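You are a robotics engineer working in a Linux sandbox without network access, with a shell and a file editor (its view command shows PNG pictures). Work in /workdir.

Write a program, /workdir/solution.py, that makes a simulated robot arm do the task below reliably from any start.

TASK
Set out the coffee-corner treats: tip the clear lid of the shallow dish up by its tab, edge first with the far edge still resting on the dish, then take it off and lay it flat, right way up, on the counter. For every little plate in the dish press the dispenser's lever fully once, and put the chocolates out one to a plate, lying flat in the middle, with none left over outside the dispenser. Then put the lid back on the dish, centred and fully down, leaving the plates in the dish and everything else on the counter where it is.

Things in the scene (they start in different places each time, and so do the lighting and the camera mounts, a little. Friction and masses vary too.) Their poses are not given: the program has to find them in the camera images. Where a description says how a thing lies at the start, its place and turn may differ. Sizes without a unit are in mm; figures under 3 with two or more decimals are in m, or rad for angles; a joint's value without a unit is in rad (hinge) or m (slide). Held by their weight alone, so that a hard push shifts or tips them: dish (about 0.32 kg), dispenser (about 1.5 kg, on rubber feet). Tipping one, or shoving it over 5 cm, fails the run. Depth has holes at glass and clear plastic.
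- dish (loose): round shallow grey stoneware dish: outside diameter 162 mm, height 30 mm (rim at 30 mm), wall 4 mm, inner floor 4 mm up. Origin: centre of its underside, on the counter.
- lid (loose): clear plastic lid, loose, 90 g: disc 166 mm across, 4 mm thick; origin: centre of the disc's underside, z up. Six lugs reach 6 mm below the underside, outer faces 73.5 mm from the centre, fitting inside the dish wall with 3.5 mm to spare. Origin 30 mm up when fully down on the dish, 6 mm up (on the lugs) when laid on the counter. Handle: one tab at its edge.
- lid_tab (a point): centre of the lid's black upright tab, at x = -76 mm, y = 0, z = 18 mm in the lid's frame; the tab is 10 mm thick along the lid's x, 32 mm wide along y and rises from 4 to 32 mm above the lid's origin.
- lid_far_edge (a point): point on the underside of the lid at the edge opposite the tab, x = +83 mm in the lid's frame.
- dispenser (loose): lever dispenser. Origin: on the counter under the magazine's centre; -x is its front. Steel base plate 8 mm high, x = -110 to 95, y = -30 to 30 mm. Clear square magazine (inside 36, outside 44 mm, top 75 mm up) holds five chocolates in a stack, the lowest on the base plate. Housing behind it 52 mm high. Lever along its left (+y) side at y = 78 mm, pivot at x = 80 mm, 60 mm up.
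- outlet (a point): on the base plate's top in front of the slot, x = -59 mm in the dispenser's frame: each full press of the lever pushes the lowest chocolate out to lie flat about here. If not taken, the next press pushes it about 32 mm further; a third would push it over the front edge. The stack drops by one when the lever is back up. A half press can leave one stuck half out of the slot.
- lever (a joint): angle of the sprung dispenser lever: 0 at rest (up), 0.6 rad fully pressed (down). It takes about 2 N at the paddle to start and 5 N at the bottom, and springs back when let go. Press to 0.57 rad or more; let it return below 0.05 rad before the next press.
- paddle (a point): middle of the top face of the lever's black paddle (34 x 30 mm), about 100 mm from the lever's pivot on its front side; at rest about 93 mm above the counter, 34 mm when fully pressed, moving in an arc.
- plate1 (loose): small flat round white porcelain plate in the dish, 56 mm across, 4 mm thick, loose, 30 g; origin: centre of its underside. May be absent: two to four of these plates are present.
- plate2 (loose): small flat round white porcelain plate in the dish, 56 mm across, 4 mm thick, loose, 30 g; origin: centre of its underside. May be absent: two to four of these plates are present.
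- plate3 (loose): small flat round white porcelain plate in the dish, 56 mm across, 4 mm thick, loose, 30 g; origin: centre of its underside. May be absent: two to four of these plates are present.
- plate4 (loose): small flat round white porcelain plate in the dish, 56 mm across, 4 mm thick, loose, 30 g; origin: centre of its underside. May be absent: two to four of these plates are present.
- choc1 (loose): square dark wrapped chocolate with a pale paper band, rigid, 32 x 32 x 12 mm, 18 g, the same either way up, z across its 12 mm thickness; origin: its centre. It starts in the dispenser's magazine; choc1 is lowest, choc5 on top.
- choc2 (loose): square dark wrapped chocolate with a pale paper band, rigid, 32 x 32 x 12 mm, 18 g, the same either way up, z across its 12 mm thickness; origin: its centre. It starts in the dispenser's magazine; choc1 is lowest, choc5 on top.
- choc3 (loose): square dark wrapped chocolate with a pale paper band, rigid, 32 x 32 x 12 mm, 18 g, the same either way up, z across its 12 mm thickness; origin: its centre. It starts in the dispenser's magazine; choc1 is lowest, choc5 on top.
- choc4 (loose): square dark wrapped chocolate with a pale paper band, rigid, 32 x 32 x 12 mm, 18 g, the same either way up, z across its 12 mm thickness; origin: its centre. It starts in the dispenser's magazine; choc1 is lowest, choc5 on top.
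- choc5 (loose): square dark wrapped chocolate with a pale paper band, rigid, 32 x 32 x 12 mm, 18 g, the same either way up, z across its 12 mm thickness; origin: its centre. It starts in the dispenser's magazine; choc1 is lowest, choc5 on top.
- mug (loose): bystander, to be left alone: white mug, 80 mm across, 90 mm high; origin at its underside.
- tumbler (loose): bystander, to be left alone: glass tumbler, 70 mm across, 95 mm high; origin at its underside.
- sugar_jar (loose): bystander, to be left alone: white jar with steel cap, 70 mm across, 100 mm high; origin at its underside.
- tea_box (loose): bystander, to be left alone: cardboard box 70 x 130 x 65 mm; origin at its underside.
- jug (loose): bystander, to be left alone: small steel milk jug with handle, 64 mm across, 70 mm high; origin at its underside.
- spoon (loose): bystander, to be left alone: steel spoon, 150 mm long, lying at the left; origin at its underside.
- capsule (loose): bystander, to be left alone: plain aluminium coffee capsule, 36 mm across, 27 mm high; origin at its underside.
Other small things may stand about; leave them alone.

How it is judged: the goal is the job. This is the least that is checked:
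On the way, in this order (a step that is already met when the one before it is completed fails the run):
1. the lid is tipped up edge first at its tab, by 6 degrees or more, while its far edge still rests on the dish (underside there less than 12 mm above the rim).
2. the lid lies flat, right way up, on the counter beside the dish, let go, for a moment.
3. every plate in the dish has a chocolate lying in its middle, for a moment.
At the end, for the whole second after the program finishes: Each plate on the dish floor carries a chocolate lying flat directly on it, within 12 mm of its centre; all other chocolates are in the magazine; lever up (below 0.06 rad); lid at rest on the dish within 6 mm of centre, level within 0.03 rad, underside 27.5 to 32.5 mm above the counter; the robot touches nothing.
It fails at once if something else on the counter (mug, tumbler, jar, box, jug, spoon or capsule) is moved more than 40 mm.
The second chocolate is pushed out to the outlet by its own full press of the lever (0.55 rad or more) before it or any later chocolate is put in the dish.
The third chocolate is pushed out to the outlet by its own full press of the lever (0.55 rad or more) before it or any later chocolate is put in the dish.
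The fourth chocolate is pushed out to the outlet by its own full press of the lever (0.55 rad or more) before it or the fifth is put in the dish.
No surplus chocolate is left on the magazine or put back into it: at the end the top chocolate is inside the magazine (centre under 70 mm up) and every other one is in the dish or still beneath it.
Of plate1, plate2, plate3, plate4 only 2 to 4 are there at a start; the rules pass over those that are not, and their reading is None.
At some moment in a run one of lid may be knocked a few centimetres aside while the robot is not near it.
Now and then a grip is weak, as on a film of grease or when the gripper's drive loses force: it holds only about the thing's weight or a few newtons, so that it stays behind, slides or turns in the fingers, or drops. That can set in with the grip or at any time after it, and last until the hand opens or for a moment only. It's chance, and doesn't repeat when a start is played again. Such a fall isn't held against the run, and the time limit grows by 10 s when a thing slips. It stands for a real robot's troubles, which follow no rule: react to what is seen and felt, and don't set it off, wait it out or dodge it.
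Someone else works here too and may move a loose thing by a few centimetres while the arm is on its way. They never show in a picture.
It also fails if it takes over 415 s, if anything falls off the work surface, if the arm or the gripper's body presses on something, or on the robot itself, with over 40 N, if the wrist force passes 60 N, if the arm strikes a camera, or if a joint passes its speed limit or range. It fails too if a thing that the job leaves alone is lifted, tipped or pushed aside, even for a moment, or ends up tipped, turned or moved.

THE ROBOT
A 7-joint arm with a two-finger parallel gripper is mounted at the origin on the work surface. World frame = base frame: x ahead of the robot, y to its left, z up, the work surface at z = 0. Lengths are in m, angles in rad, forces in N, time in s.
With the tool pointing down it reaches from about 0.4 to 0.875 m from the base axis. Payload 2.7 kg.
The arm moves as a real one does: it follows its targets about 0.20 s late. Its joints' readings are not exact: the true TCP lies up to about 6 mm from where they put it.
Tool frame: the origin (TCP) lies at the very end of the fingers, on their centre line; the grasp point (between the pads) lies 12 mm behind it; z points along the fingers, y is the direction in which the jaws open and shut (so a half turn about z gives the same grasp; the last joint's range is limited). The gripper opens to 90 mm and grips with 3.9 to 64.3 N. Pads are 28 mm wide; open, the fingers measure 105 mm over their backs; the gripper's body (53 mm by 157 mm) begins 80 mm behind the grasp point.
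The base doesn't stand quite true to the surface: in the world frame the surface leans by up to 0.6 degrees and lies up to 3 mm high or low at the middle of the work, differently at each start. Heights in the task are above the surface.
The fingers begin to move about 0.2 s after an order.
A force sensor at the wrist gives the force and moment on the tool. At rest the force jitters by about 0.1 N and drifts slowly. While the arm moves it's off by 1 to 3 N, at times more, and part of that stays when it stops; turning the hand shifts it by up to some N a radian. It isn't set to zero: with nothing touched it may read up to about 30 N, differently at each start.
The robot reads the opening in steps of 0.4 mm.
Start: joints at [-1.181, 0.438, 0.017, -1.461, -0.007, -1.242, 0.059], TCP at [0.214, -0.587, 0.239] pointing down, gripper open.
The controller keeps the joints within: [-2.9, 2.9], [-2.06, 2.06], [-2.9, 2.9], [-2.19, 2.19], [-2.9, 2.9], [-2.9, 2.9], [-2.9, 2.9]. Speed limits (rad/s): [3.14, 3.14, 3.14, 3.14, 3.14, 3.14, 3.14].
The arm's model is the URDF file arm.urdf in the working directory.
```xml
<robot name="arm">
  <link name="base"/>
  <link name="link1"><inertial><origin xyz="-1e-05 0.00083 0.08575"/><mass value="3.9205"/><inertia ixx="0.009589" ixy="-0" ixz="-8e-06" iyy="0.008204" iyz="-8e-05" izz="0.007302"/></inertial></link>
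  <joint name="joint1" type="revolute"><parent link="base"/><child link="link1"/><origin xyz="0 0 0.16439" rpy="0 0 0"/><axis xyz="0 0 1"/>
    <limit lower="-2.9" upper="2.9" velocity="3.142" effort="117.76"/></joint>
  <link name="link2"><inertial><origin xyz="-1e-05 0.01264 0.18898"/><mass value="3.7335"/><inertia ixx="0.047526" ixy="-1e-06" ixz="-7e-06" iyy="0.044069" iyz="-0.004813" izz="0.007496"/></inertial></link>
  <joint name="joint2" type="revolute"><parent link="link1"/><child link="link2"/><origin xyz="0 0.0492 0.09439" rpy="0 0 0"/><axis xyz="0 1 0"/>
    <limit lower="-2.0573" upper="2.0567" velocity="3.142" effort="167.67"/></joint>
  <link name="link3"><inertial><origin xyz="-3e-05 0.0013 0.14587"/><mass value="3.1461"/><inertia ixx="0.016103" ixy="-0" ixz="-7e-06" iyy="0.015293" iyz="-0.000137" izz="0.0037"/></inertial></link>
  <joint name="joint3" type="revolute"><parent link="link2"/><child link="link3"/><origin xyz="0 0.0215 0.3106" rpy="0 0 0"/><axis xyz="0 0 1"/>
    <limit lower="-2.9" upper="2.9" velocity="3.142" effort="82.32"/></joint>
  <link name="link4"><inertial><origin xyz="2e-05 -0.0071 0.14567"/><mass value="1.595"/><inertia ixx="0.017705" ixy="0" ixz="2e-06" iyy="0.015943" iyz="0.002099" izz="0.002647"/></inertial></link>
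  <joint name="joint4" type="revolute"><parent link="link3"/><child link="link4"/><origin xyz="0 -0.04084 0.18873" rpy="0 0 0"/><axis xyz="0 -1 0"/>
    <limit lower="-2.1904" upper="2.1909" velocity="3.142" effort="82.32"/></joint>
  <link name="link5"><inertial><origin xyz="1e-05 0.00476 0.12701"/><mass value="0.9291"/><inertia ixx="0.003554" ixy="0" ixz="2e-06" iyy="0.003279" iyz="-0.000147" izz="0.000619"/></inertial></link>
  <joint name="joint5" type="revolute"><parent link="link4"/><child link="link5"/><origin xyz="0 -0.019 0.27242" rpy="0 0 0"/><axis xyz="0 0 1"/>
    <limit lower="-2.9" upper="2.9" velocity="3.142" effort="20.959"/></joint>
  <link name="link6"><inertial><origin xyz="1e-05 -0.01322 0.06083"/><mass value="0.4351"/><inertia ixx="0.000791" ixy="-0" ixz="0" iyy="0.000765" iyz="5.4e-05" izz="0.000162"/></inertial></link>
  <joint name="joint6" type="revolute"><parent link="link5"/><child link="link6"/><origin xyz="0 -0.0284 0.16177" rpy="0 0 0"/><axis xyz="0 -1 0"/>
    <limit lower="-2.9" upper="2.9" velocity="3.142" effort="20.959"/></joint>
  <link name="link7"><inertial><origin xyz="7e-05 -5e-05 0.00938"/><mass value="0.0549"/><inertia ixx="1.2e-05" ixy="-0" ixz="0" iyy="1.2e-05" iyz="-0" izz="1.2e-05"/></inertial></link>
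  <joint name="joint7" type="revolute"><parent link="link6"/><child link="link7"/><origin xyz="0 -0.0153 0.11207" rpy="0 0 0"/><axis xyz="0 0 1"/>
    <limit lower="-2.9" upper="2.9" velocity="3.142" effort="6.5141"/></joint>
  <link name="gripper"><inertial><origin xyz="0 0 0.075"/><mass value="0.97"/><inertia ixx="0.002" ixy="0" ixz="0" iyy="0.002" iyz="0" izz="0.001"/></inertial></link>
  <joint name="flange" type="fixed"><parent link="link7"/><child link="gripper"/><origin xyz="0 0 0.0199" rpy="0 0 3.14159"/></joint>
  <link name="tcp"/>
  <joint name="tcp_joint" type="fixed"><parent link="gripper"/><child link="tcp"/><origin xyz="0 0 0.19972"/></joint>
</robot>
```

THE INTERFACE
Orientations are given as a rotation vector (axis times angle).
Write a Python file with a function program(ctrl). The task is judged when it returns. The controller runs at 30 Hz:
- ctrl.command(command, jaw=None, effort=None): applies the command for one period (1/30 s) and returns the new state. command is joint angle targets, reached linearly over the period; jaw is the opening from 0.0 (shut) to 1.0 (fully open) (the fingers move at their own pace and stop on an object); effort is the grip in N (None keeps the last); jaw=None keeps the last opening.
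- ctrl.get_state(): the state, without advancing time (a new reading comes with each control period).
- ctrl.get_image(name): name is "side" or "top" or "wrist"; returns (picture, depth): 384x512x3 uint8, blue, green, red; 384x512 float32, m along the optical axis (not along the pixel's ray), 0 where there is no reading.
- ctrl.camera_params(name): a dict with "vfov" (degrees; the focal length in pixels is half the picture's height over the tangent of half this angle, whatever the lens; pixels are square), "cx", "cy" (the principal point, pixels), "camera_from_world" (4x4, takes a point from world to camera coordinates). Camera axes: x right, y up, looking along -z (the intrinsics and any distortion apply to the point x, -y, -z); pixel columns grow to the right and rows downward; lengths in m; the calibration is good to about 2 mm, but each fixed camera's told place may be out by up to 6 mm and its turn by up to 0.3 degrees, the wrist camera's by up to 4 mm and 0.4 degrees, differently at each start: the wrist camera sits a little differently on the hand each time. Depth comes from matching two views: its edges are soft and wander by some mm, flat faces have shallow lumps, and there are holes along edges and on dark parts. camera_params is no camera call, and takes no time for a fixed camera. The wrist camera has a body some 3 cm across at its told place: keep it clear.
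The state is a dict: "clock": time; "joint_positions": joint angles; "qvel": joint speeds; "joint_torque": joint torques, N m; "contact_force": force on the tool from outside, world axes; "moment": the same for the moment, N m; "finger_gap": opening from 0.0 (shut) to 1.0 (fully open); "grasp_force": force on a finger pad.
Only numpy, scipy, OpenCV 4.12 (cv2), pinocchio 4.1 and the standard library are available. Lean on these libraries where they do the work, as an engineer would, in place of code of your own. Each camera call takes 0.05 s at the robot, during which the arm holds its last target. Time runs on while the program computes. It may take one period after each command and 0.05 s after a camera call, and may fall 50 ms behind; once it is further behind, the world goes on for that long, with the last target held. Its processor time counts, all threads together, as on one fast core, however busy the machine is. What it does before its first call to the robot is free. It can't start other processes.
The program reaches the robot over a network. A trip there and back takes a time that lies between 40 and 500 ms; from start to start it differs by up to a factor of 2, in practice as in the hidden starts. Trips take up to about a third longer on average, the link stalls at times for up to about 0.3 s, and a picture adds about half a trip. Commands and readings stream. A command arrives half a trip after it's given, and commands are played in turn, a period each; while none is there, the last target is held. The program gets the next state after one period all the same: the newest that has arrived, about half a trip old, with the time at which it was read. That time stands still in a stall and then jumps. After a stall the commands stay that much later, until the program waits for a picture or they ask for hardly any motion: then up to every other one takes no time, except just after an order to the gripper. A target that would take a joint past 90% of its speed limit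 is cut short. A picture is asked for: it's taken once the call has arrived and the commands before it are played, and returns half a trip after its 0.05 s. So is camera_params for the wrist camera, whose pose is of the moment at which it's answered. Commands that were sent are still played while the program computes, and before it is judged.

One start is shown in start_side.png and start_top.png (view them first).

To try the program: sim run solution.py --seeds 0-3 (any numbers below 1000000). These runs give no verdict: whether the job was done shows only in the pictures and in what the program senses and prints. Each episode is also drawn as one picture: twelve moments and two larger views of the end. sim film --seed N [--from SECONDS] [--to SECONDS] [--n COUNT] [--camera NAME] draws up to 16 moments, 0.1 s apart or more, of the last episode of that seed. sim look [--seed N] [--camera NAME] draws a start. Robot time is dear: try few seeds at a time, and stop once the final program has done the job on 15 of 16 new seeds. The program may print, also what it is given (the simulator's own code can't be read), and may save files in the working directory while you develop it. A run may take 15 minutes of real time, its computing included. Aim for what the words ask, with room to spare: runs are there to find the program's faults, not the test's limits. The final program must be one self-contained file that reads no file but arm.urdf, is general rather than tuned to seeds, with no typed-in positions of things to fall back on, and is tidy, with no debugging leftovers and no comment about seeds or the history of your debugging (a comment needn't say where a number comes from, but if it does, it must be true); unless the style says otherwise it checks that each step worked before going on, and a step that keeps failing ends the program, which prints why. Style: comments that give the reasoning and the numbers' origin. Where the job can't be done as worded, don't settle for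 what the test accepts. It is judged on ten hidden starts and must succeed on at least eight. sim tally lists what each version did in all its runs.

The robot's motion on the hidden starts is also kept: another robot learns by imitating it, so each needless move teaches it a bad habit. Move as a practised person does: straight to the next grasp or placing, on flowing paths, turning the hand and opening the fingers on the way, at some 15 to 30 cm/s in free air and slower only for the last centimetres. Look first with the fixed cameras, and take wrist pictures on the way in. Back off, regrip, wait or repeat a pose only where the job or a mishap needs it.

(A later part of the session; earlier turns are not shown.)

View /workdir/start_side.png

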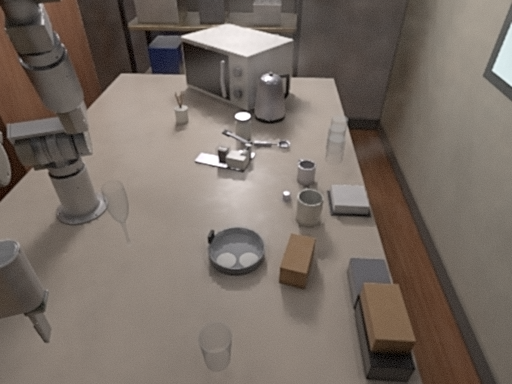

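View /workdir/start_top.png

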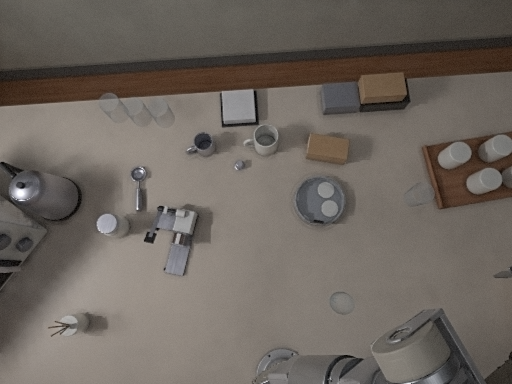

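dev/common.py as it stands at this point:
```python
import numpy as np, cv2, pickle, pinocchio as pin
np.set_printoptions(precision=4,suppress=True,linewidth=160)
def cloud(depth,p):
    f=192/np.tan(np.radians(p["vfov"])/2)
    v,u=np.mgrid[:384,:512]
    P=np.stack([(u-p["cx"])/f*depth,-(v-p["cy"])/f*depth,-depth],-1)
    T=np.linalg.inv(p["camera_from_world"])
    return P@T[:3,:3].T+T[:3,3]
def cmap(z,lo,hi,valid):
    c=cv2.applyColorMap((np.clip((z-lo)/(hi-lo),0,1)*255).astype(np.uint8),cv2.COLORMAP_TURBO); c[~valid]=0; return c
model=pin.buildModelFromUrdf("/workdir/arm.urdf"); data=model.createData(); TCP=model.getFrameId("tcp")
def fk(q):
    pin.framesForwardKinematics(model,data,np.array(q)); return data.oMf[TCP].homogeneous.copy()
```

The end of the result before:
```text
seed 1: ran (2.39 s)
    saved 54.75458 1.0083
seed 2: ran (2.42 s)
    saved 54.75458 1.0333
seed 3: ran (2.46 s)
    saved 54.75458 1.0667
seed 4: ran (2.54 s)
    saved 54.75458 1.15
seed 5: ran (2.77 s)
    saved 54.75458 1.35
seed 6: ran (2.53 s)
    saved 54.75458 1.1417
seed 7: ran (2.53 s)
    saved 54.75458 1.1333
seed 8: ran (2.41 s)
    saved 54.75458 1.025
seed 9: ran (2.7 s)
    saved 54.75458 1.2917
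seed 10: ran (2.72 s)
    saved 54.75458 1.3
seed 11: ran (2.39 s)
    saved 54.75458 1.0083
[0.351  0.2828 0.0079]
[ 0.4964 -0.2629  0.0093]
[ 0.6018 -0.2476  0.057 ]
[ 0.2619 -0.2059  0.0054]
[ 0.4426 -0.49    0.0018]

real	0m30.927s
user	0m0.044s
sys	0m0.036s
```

```bash
cd /workdir; mv data/start_54.75458.pkl data/start11.pkl; cat > dev/explore.py <<'E'
import numpy as np, pickle, pinocchio as pin, cv2
from scipy.spatial.transform import Rotation as Rot
model=pin.buildModelFromUrdf("arm.urdf"); data=model.createData(); TCP=model.getFrameId("tcp")
DT=1/30
def fk(q):
    pin.framesForwardKinematics(model,data,np.array(q)); return data.oMf[TCP].homogeneous.copy()
def rot(p): return Rot.from_rotvec([p[3],p[4],0]).as_matrix()@Rot.from_rotvec([0,0,p[5]]).as_matrix()@np.diag([1,-1,-1.])
FREE=[0,1,3,4,5,6]
def ik(p,q):
    q=q.copy(); R=rot(p)
    for _ in range(20):
        T=fk(q); e=np.r_[p[:3]-T[:3,3],pin.log3(R@T[:3,:3].T)]
        if np.abs(e).max()<1e-6: break
        J=pin.computeFrameJacobian(model,data,q,TCP,pin.LOCAL_WORLD_ALIGNED)[:,FREE]
        q[FREE]+=np.linalg.solve(J.T@J+1e-6*np.eye(6),J.T@e)
    return q
def program(ctrl):
    log=[];pics=[];d={}
    for n in ("top","side","wrist"): d[n]=(ctrl.get_image(n),ctrl.camera_params(n))
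    s=d["state"]=ctrl.get_state(); q=np.array(s["joint_positions"]); T=fk(q)
    p=np.r_[T[:3,3],0,0,np.arctan2(T[1,0],T[0,0])]
    jaw=1.0
    def step(pp):
        nonlocal q
        q=ik(pp,q); s=ctrl.command(q,jaw=jaw,effort=20); log.append((q.copy(),jaw,s)); return s
    def move(*w):
        nonlocal p
        S=[p]
        for t,v in w:
            t=np.array(t,float); n=int(np.ceil(max(np.linalg.norm(t[:3]-p[:3])/v,np.abs(t[3:]-p[3:]).max()/1.2)/DT))+1
            S+=list(np.linspace(p,t,n+1)[1:]); p=t
        k=np.hanning(16)[1:-1];k/=k.sum(); S=np.array([S[0]]*13+S+[S[-1]]*13)
        for x in np.stack([np.convolve(S[:,i],k,"valid") for i in range(6)],1): step(x)
    def hold(n):
        for _ in range(n): step(p)
    def pic(name):
        s0=ctrl.get_state(); im=ctrl.get_image("wrist"); s1=ctrl.get_state(); cp=ctrl.camera_params("wrist"); s2=ctrl.get_state()
        pics.append(dict(name=name,im=im,cp=cp,s0=s0,s1=s1,s2=s2,i=len(log),p=p.copy()))
    move(([0.44,-0.26,0.18,0,0,0.15],0.25)); pic("moving"); hold(20); pic("disp_high")
    move(([0.50,-0.26,0.11,0,0,0.15],0.25)); hold(15); pic("disp_mid")
    jaw=0.0; move(([0.53,-0.18,0.14,0,0,0.15],0.25)); hold(25); pic("paddle")
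    jaw=0.5; move(([0.44,0.24,0.14,0,0,0.4+1.57],0.25)); hold(15); pic("lid_a")
    move(([0.44,0.24,0.10,0,0,0.4+1.57],0.25)); hold(15); pic("lid_b")
    move(([0.46,0.24,0.10,0,0,0.4],0.25)); hold(15); pic("lid_c")
    jaw=0.0;move(([0.5,0.05,0.06,0,0,0.1],0.25)); hold(15); pic("table")
    move(([0.5,0.05,0.018,0,0,0.1],0.06)); hold(15); pic("table2"); f0=ctrl.get_state()["contact_force"][2]
    while p[2]>-0.01:
        p[2]-=0.004*DT; s=step(p)
        if s["contact_force"][2]-f0>8: break
    hold(15); pic("touch")
    move(([0.5,0.05,0.06,0,0,0.1],0.1)); hold(10)
    pickle.dump(dict(start=d,log=log,pics=pics),open("data/explore0.pkl","wb"))
E
time sim run dev/explore.py --seeds 0;  python3 -c "
import sys; sys.path.insert(0,'dev')
from common import *
d=pickle.load(open('data/explore0.pkl','rb'))
A=[];B=[]
for p in d['pics']:
    im,dep=p['im'];P=cloud(dep,p['cp']);A.append(im);B.append(cmap(P[...,2],-0.01,0.11,dep>0))
    print(p['name'],[p[k]['clock'] for k in ('s0','s1','s2')],(np.linalg.inv(fk(p['s2']['joint_positions']))@np.linalg.inv(p['cp']['camera_from_world']))[:3,3],fk(p['s2']['joint_positions'])[:3,3]-p['p'][:3])
cv2.imwrite('/tmp/a.png',np.vstack([np.hstack(A[1:4]),np.hstack(B[1:4])]))
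cv2.imwrite('/tmp/b.png',np.vstack([np.hstack(A[4:7]),np.hstack(B[4:7])]))
"
```

View /tmp/a.png

View /tmp/b.png

```text
seed 0: ran (30.61 s)
  peaks (forces smoothed over 0.04 s; joint_speed as a share of its limit): {'wrist_N': 21.25, 'joint_speed': 0.36}
seed 0 drawn, picture: /workdir/pics/film_13_0.png
1 run
moving [3.3167, 3.6917, 3.9] [ 0.0764 -0.0067 -0.1804] [-0.0005 -0.0009  0.0008]
disp_high [4.5667, 4.9333, 5.1333] [ 0.0764 -0.0067 -0.1803] [-0.  0. -0.]
disp_mid [6.5333, 6.8917, 7.1] [ 0.0764 -0.0067 -0.1803] [-0.  0.  0.]
paddle [8.8, 9.175, 9.375] [ 0.0764 -0.0067 -0.1803] [-0.0001 -0.0003  0.    ]
lid_a [12.1083, 12.4833, 12.6917] [ 0.0764 -0.0067 -0.1803] [-0.0001  0.     -0.    ]
lid_b [13.8583, 14.2333, 14.4417] [ 0.0764 -0.0067 -0.1803] [ 0. -0.  0.]
lid_c [16.7833, 17.1417, 17.35] [ 0.0764 -0.0067 -0.1803] [ 0.0001 -0.0002 -0.    ]
table [19.1417, 19.5083, 19.7333] [ 0.0764 -0.0067 -0.1803] [-0.      0.0001  0.    ]
table2 [21.4333, 21.8083, 22.0167] [ 0.0764 -0.0067 -0.1803] [ 0.     -0.0001  0.    ]
touch [26.9167, 27.4583, 27.6667] [ 0.0764 -0.0067 -0.1803] [-0.     -0.      0.0021]

real	0m47.517s
user	0m0.047s
sys	0m0.008s
```

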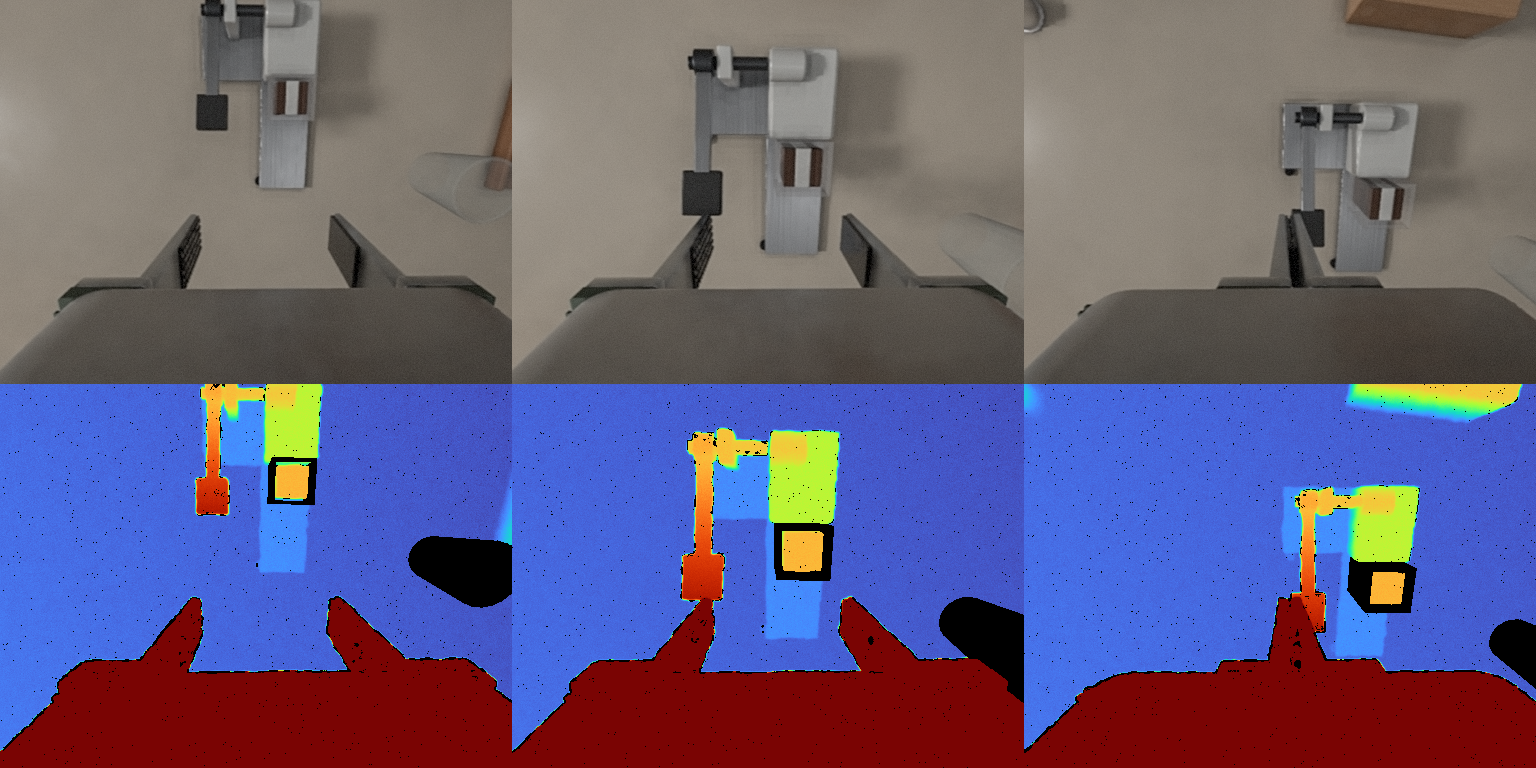

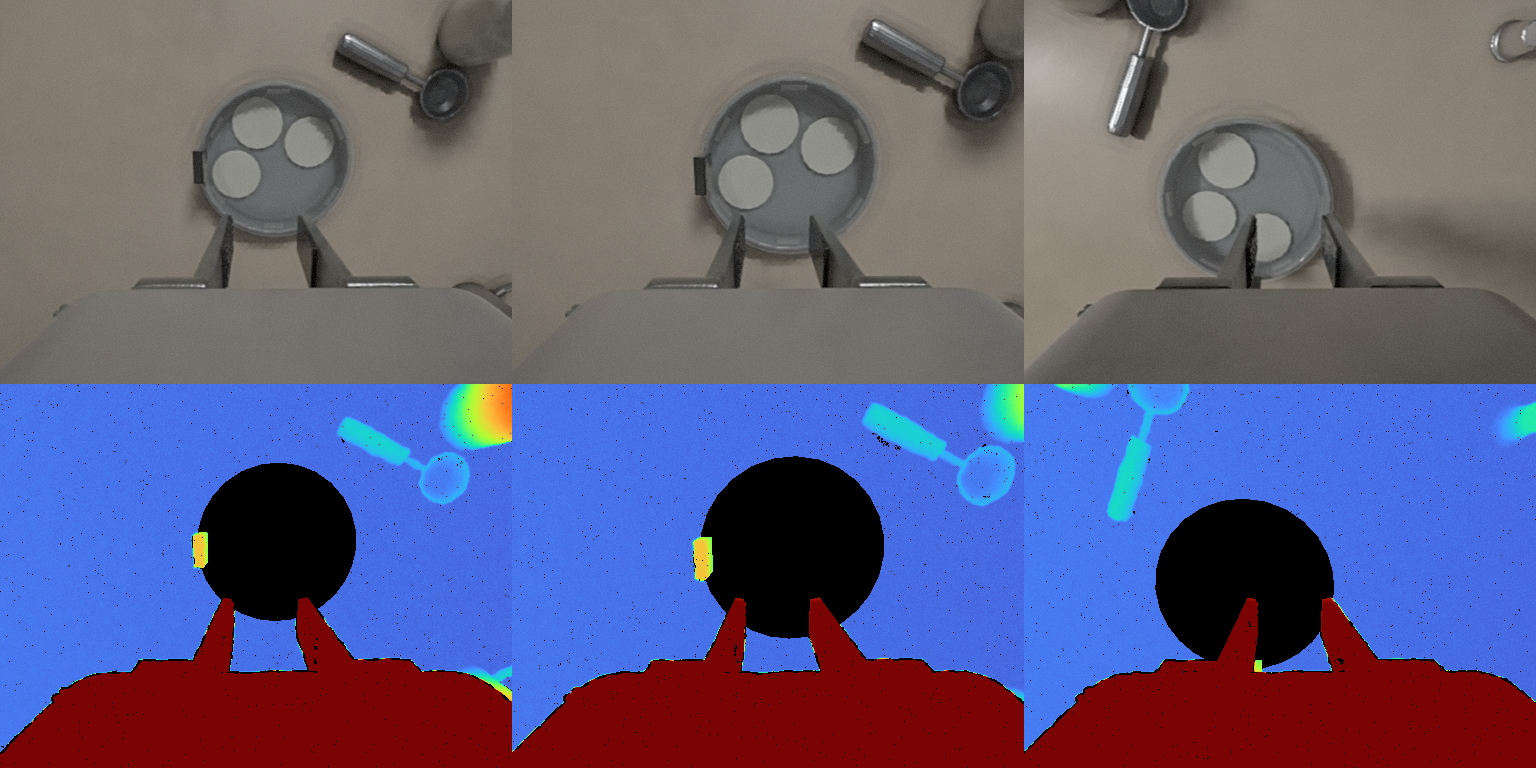

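```bash
cd /workdir; cat >> dev/common.py <<'E'
def plot(series,W=1400,H=500,name='/tmp/p.png'):
    ims=[]
    for S in series:
        im=np.full((H//len(series)*2 if len(series)>2 else H,W,3),255,np.uint8);h=im.shape[0]
        X=np.concatenate([s[0] for s in S]);Y=np.concatenate([s[1] for s in S]);x0,x1,y0,y1=X.min(),X.max(),Y.min(),Y.max()+1e-9
        for g in np.linspace(0,1,5):
            y=int(h-15-g*(h-30));cv2.line(im,(0,y),(W,y),(220,220,220));cv2.putText(im,'%.4g'%(y0+g*(y1-y0)),(2,y-2),0,0.4,(0,0,0))
        for g in np.linspace(0,1,15):
            x=int(50+g*(W-60));cv2.line(im,(x,0),(x,h),(230,230,230));cv2.putText(im,'%.2f'%(x0+g*(x1-x0)),(x-12,h-2),0,0.4,(0,0,0))
        for s,c in zip(S,[(200,0,0),(0,150,0),(0,0,220),(0,150,200),(150,0,150),(0,0,0),(150,150,0)]):
            pts=np.c_[50+(np.array(s[0])-x0)/(x1-x0)*(W-60),h-15-(np.array(s[1])-y0)/(y1-y0)*(h-30)].astype(np.int32)
            cv2.polylines(im,[pts],False,c,1,cv2.LINE_AA)
        ims.append(im)
    cv2.imwrite(name,np.vstack(ims))
E
python3 -c "
import sys; sys.path.insert(0,'dev')
from common import *
d=pickle.load(open('data/explore0.pkl','rb'))
L=d['log'];t=np.array([l[2]['clock'] for l in L]);C=np.array([fk(l[0])[:3,3] for l in L]);M=np.array([fk(l[2]['joint_positions'])[:3,3] for l in L]);F=np.array([l[2]['contact_force'] for l in L]);F-=F[0]
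G=np.array([l[2]['finger_gap'] for l in L]);J=np.array([l[1] for l in L])
plot([[(t,C[:,1]),(t,M[:,1])],[(t,F[:,i]) for i in range(3)],[(t,G),(t,J)],[(t,np.array([l[2]['moment'][i] for l in L])) for i in range(3)]])
for i in list(range(0,25))+list(range(55,72)): print(i,t[i],C[i]*1e3,M[i]*1e3)
k=d['pics'][-1]['i']
for i in range(k-45,k+20,2): print(t[i],C[i,2]*1e3,M[i,2]*1e3,F[i],G[i])
for p in d['pics']: print(p['name'],[fk(p[k]['joint_positions'])[:3,3]-p['p'][:3] for k in ('s0','s1','s2')])
"
```

View /tmp/p.png

```text
0 1.2167 [ 213.5058 -586.9647  237.6347] [ 213.487  -586.9664  237.6299]
1 1.25 [ 213.5319 -586.9271  237.6279] [ 213.4948 -586.9601  237.6302]
2 1.2833 [ 213.6579 -586.7452  237.5958] [ 213.4984 -586.9564  237.6189]
3 1.3083 [ 213.9923 -586.2619  237.5106] [ 213.4838 -586.9644  237.6223]
4 1.35 [ 214.6609 -585.2973  237.3406] [ 213.4984 -586.9731  237.632 ]
5 1.3833 [ 215.7821 -583.6787  237.0552] [ 213.4976 -586.9618  237.6266]
6 1.4167 [ 217.4497 -581.2714  236.6309] [ 213.4811 -586.9613  237.6272]
7 1.45 [ 219.7146 -578.0018  236.0546] [ 213.4912 -586.9613  237.6234]
8 1.4833 [ 222.577  -573.8698  235.3262] [ 213.4963 -586.9636  237.6334]
9 1.5167 [ 225.9856 -568.9491  234.4588] [ 213.481  -586.9653  237.6359]
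10 1.55 [ 229.8472 -563.3745  233.4762] [ 213.4846 -586.9604  237.6214]
11 1.575 [ 234.0424 -557.3184  232.4087] [ 213.4953 -586.9476  237.6211]
12 1.6167 [ 238.4463 -550.961   231.2881] [ 213.4977 -586.9816  237.8644]
13 1.65 [ 242.95   -544.4594  230.142 ] [ 213.4816 -586.9397  238.2191]
14 1.6833 [ 247.4799 -537.9201  228.9893] [ 213.5116 -586.672   238.3608]
15 1.7167 [ 252.0098 -531.3808  227.8366] [ 214.0315 -585.9119  238.264 ]
16 1.75 [ 256.5397 -524.8415  226.6839] [ 214.9738 -584.4583  237.9171]
17 1.775 [ 261.0696 -518.3022  225.5312] [ 215.9783 -582.8824  237.5237]
18 1.8167 [ 265.5995 -511.7629  224.3786] [ 218.3487 -579.3443  236.7006]
19 1.85 [ 270.1294 -505.2236  223.2259] [ 220.8319 -575.7342  235.9235]
20 1.8833 [ 274.6592 -498.6843  222.0732] [ 223.8021 -571.4766  235.0629]
21 1.9167 [ 279.1891 -492.145   220.9205] [ 227.1571 -566.6925  234.1754]
22 1.95 [ 283.719  -485.6057  219.7678] [ 230.8385 -561.5111  233.289 ]
23 1.9833 [ 288.2489 -479.0664  218.6151] [ 234.7335 -556.0351  232.3899]
24 2.0167 [ 292.7788 -472.5271  217.4624] [ 238.8216 -550.296   231.4597]
55 3.0417 [ 430.9288 -273.0951  182.3083] [ 375.7641 -353.4596  197.1597]
56 3.0833 [ 433.7912 -268.963   181.5799] [ 381.4163 -345.3279  195.7288]
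57 3.1167 [ 436.0561 -265.6934  181.0036] [ 385.945  -338.7928  194.5566]
58 3.15 [ 437.7237 -263.2861  180.5792] [ 390.4703 -332.2769  193.4025]
59 3.1833 [ 438.8449 -261.6675  180.2939] [ 395.0152 -325.7411  192.2624]
60 3.2083 [ 439.5132 -260.7028  180.1239] [ 398.4034 -320.864   191.4115]
61 3.25 [ 439.8476 -260.2194  180.0387] [ 404.014  -312.7667  190.1708]
62 3.2833 [ 439.9739 -260.0377  180.0066] [ 408.4649 -306.398   189.3119]
63 3.3167 [ 440. -260.  180.] [ 412.8122 -300.1824  188.5825]
64 3.9333 [ 440. -260.  180.] [ 439.5947 -260.7459  180.5778]
65 3.9667 [ 440. -260.  180.] [ 439.6462 -260.6631  180.4403]
66 4.0 [ 440. -260.  180.] [ 439.6797 -260.5644  180.3199]
67 4.0333 [ 440. -260.  180.] [ 439.7043 -260.5165  180.2207]
68 4.0667 [ 440. -260.  180.] [ 439.7313 -260.4451  180.1524]
69 4.1 [ 440. -260.  180.] [ 439.7721 -260.3734  180.1023]
70 4.1333 [ 440. -260.  180.] [ 439.8006 -260.3261  180.0634]
71 4.1583 [ 440. -260.  180.] [ 439.8167 -260.3059  180.0502]
25.4833 4.133337127954495 5.776856522734686 [-5.8444 -2.8197  0.187 ] 0.004241071428571429
25.55 3.866670452545545 5.516752961564592 [-5.88   -3.0277  0.1691] 0.004241071428571429
25.6083 3.600003777128574 5.271875394644743 [-5.7503 -2.9798  0.1117] 0.004241071428571429
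25.675 3.3333371017034152 5.004050689324968 [-5.9001 -2.8765  0.2489] 0.004241071428571429
25.75 3.066670426270457 4.702058954572208 [-5.9534 -2.8929  0.4628] 0.004241071428571429
25.8167 2.800003750829394 4.429599817322327 [-6.0094 -2.9249  0.2988] 0.004241071428571429
25.8833 2.5333370753802544 4.168563966267996 [-5.8989 -2.8557  0.2933] 0.004241071428571429
25.95 2.2666703999230373 3.905423207851894 [-5.8164 -2.8786  0.3564] 0.004241071428571429
26.0167 2.0000037244578275 3.6277904091523983 [-5.9083 -2.9199  0.4013] 0.004241071428571429
26.0833 1.7333370489848454 3.366277645795418 [-5.9343 -2.8968  0.4429] 0.004241071428571429
26.15 1.4666703735040643 3.1025219658723238 [-5.8002 -3.0594  0.2129] 0.004241071428571429
26.2167 1.200003698015234 2.839180166630456 [-5.9859 -2.8997  0.082 ] 0.004241071428571429
26.275 0.9333370225187432 2.5998029048784623 [-6.0077 -2.9879  0.1734] 0.004241071428571429
26.35 0.6666703470142032 2.4690376572318042 [-6.6674 -2.7854  5.2439] 0.004241071428571429
26.4167 0.4000036715022248 2.44409022815531 [-6.8893 -2.774   6.9304] 0.004241071428571429
26.4833 0.2666703337434184 2.4348634403816294 [-7.2709 -2.6469  9.5022] 0.004241071428571429
26.55 0.2666703337434184 2.415500023594891 [-8.7094 -2.7285 12.2059] 0.004241071428571429
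26.6167 0.2666703337434184 2.399586086615224 [-9.0866 -2.5504 14.6285] 0.004241071428571429
26.6833 0.2666703337434184 2.3944979094427667 [-9.4772 -2.4134 16.8959] 0.004241071428571429
26.75 0.2666703337434184 2.3874370476078544 [-9.7336 -2.3779 18.9058] 0.004241071428571429
26.8167 0.2666703337434184 2.3648161803693224 [-10.9652  -2.4596  20.9293] 0.004241071428571429
26.875 0.2666703337434184 2.3762903003974323 [-10.9664  -2.4721  20.683 ] 0.004241071428571429
26.9167 0.2666703337434184 2.3724793572320326 [-10.9866  -2.4542  20.7205] 0.004241071428571429
27.7333 0.28478662877085004 2.371010856810546 [-10.9941  -2.413   20.7239] 0.004241071428571429
27.7917 0.6045505769942949 2.3834426994254754 [-10.9506  -2.4331  20.669 ] 0.004241071428571429
27.8667 1.8465918395628722 2.3701145525120704 [-11.0174  -2.5173  20.7256] 0.004241071428571429
27.9333 4.575768262007451 2.3685225961520837 [-11.058   -2.4898  20.8002] 0.004241071428571429
28.0 8.927983392724077 2.3788468781703322 [-10.9926  -2.4474  20.7487] 0.004241071428571429
28.0667 14.51962231163853 2.369597401602835 [-10.954   -2.5262  20.6831] 0.004241071428571429
28.1333 20.701754340422816 2.3769104125213603 [-11.0474  -2.4204  20.7468] 0.004241071428571429
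28.1917 26.98947363347623 2.3777905754809314 [-11.0778  -2.4888  20.7902] 0.004241071428571429
28.2667 33.277192927676694 2.386687803918708 [-10.7752  -2.4287  19.7642] 0.004241071428571429
28.3333 39.56491222197647 2.8404709563210897 [-5.5766 -2.6765 -0.2087] 0.004241071428571429
moving [array([-0.0272, -0.0402,  0.0086]), array([-0.0015, -0.003 ,  0.0034]), array([-0.0005, -0.0009,  0.0008])]
disp_high [array([-0., -0., -0.]), array([-0., -0., -0.]), array([-0.,  0., -0.])]
disp_mid [array([-0.0005,  0.0005,  0.0005]), array([-0.    ,  0.    ,  0.0002]), array([-0.,  0.,  0.])]
paddle [array([-0.0002, -0.0006, -0.    ]), array([-0.0001, -0.0004,  0.    ]), array([-0.0001, -0.0003,  0.    ])]
lid_a [array([ 0.    , -0.0012,  0.0013]), array([-0.    , -0.0001, -0.    ]), array([-0.0001,  0.    , -0.    ])]
lid_b [array([0.0001, 0.0001, 0.0007]), array([0.0001, 0.    , 0.0001]), array([ 0., -0.,  0.])]
lid_c [array([-0.0022,  0.0013, -0.0012]), array([-0.    , -0.0002, -0.0001]), array([ 0.0001, -0.0002, -0.    ])]
table [array([0.    , 0.0012, 0.0005]), array([0.    , 0.0003, 0.0001]), array([-0.    ,  0.0001,  0.    ])]
table2 [array([ 0.0001, -0.0001,  0.0003]), array([ 0.    , -0.0001,  0.    ]), array([ 0.    , -0.0001,  0.    ])]
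touch [array([-0.    , -0.    ,  0.0021]), array([ 0.    , -0.    ,  0.0021]), array([-0.    , -0.    ,  0.0021])]
```

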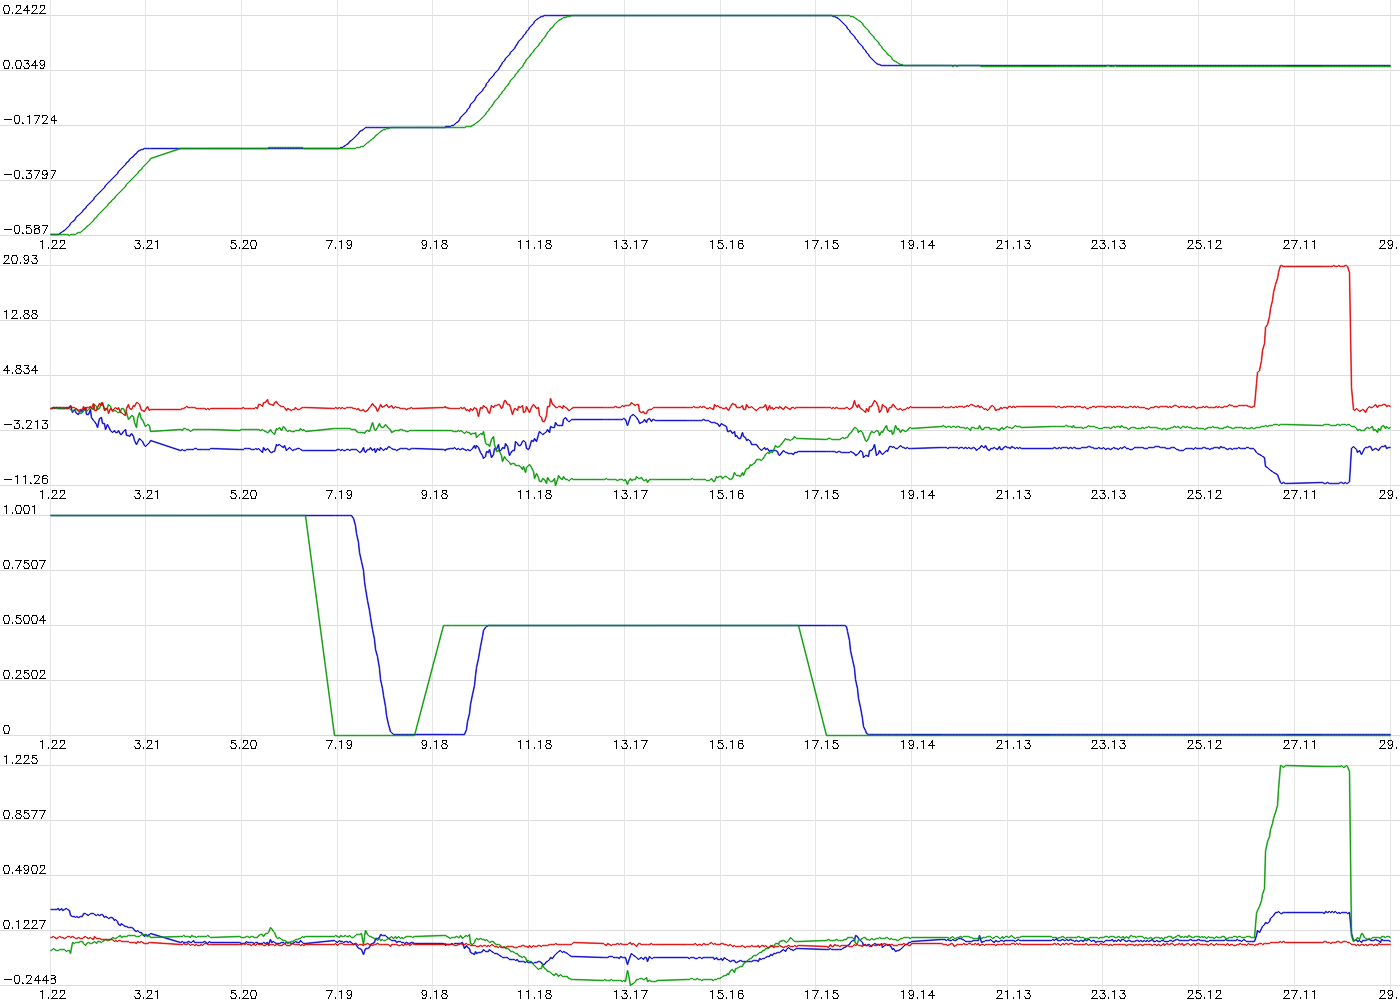

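```bash
cd /workdir; cat > /tmp/f.py <<'E'
import sys; sys.path.insert(0,'dev')
from common import *
d=pickle.load(open('data/explore0.pkl','rb'))
def plane(P,m):
    Q=P[m];w=np.abs(Q[:,2]-np.median(Q[:,2]))<0.006
    for t in (0.003,0.002,0.002):
        A=np.c_[Q[:,:2],np.ones(len(Q))];c=np.linalg.lstsq(A[w],Q[w,2],rcond=None)[0];r=Q[:,2]-A@c;w=np.abs(r)<t
    return c,r[w].std()
for p in d['pics']:
    im,dep=p['im'];P=cloud(dep,p['cp']);c,s=plane(P,(dep>0)&(np.abs(P[...,2])<0.012))
    print(p['name'],p['p'],'slope deg',np.degrees(c[:2]),'z under tcp',1e3*(c[:2]@p['p'][:2]+c[2]),'at .5,.05',1e3*(c@[.5,.05,1]),s*1e3)
for n in ('top','side'):
    (im,dep),cp=d['start'][n];P=cloud(dep,cp);c,s=plane(P,(dep>0)&(np.abs(P[...,2])<0.02)&(np.abs(P[...,1])<0.5));print(n,np.degrees(c[:2]),c@[.5,.05,1],s)
def tool(dep,cp,q):
    cp=dict(cp);cp['camera_from_world']=cp['camera_from_world']@fk(q);return cloud(dep,cp)
out=[]
e=pickle.load(open('data/start11.pkl','rb'))
for (im,dep),cp,q in [(*d['start']['wrist'],d['start']['state']['joint_positions']),(*e['wrist'],e['state']['joint_positions']),(d['pics'][3]['im'],d['pics'][3]['cp'],d['pics'][3]['s2']['joint_positions'])]:
    print(np.linalg.inv(cp['camera_from_world']@fk(q)))
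    P=tool(dep,cp,q);m=(dep>0)&(P[...,2]<0.02)
    Q=P[m]*1e3;row=[]
    for a,b in ((1,2),(0,2)):
        I=np.full((650,900 if a==1 else 400,3),255,np.uint8);ox=I.shape[1]//2 if a==1 else 100
        for g in range(-120,100,10):
            cv2.line(I,(ox+g*5,0),(ox+g*5,650),(200,200,255) if g==0 else (230,230,230));cv2.line(I,(0,600+g*5),(900,600+g*5),(200,200,255) if g==0 else (230,230,230))
        u=(ox+Q[:,a]*5).astype(int);v=(600+Q[:,b]*5).astype(int);k=(u>=0)&(u<I.shape[1])&(v>=0)&(v<650);I[v[k],u[k]]=0;row.append(I)
    out.append(np.hstack(row))
cv2.imwrite('/tmp/a.png',np.vstack(out))
im=d['start']['wrist'][0][0];dep=d['start']['wrist'][0][1]
cv2.imwrite('/tmp/b.png',np.vstack([cv2.resize(x[200:300,130:410],None,fx=5,fy=5,interpolation=cv2.INTER_NEAREST) for x in (im,cmap(dep,0.1,0.22,dep>0))]))
E
python3 /tmp/f.py
```

View /tmp/a.png

View /tmp/b.png

```text
moving [ 0.44 -0.26  0.18  0.    0.    0.15] slope deg [-0.6026  0.6192] z under tcp -1.7068221874713754 at .5,.05 1.0124443306304114 0.7539733000181689
disp_high [ 0.44 -0.26  0.18  0.    0.    0.15] slope deg [-0.2897  0.398 ] z under tcp 3.6877383314265764 at .5,.05 5.537572929558476 0.7527457698468432
disp_mid [ 0.5  -0.26  0.11  0.    0.    0.15] slope deg [-0.3372  0.335 ] z under tcp 3.051035339140577 at .5,.05 4.863674656770693 0.706998252717217
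paddle [ 0.53 -0.18  0.14  0.    0.    0.15] slope deg [-0.2591  0.3345] z under tcp 3.9371786771855537 at .5,.05 5.415482712567117 0.7240219436139644
lid_a [0.44 0.24 0.14 0.   0.   1.97] slope deg [-0.1825 -0.1129] z under tcp 6.172464909851858 at .5,.05 6.355819810923656 0.7189391006364432
lid_b [0.44 0.24 0.1  0.   0.   1.97] slope deg [-0.1824 -0.1238] z under tcp 5.942538943652785 at .5,.05 6.162033678545439 0.698231511607558
lid_c [0.46 0.24 0.1  0.   0.   0.4 ] slope deg [-0.098   0.3111] z under tcp 6.478193487174106 at .5,.05 5.378208621601015 0.6959083648876027
table [0.5  0.05 0.06 0.   0.   0.1 ] slope deg [-0.138   0.3376] z under tcp 4.834069846202953 at .5,.05 4.834069846202953 0.6767006165454817
table2 [0.5   0.05  0.018 0.    0.    0.1  ] slope deg [-0.145   0.3298] z under tcp 4.739855518126805 at .5,.05 4.739855518126805 0.6539883677005175
touch [0.5    0.05   0.0003 0.     0.     0.1   ] slope deg [-0.1276  0.3311] z under tcp 4.7934141564307495 at .5,.05 4.7934141564307495 0.6495576102352334
top [-0.0229  0.3489] 0.006034896832428943 0.0011135857366318801
side [-0.3035  0.4105] 0.004154785652796606 0.0010744270644708605
[[-0.0006  0.9665  0.2565  0.0764]
 [ 1.      0.0007 -0.0002 -0.0067]
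 [-0.0004  0.2565 -0.9665 -0.1803]
 [ 0.      0.      0.      1.    ]]
[[-0.0006  0.9665  0.2565  0.0764]
 [ 1.      0.0007 -0.0002 -0.0067]
 [-0.0004  0.2565 -0.9665 -0.1803]
 [ 0.      0.      0.      1.    ]]
[[-0.0006  0.9665  0.2565  0.0764]
 [ 1.      0.0007 -0.0002 -0.0067]
 [-0.0004  0.2565 -0.9665 -0.1803]
 [ 0.      0.      0.      1.    ]]
```

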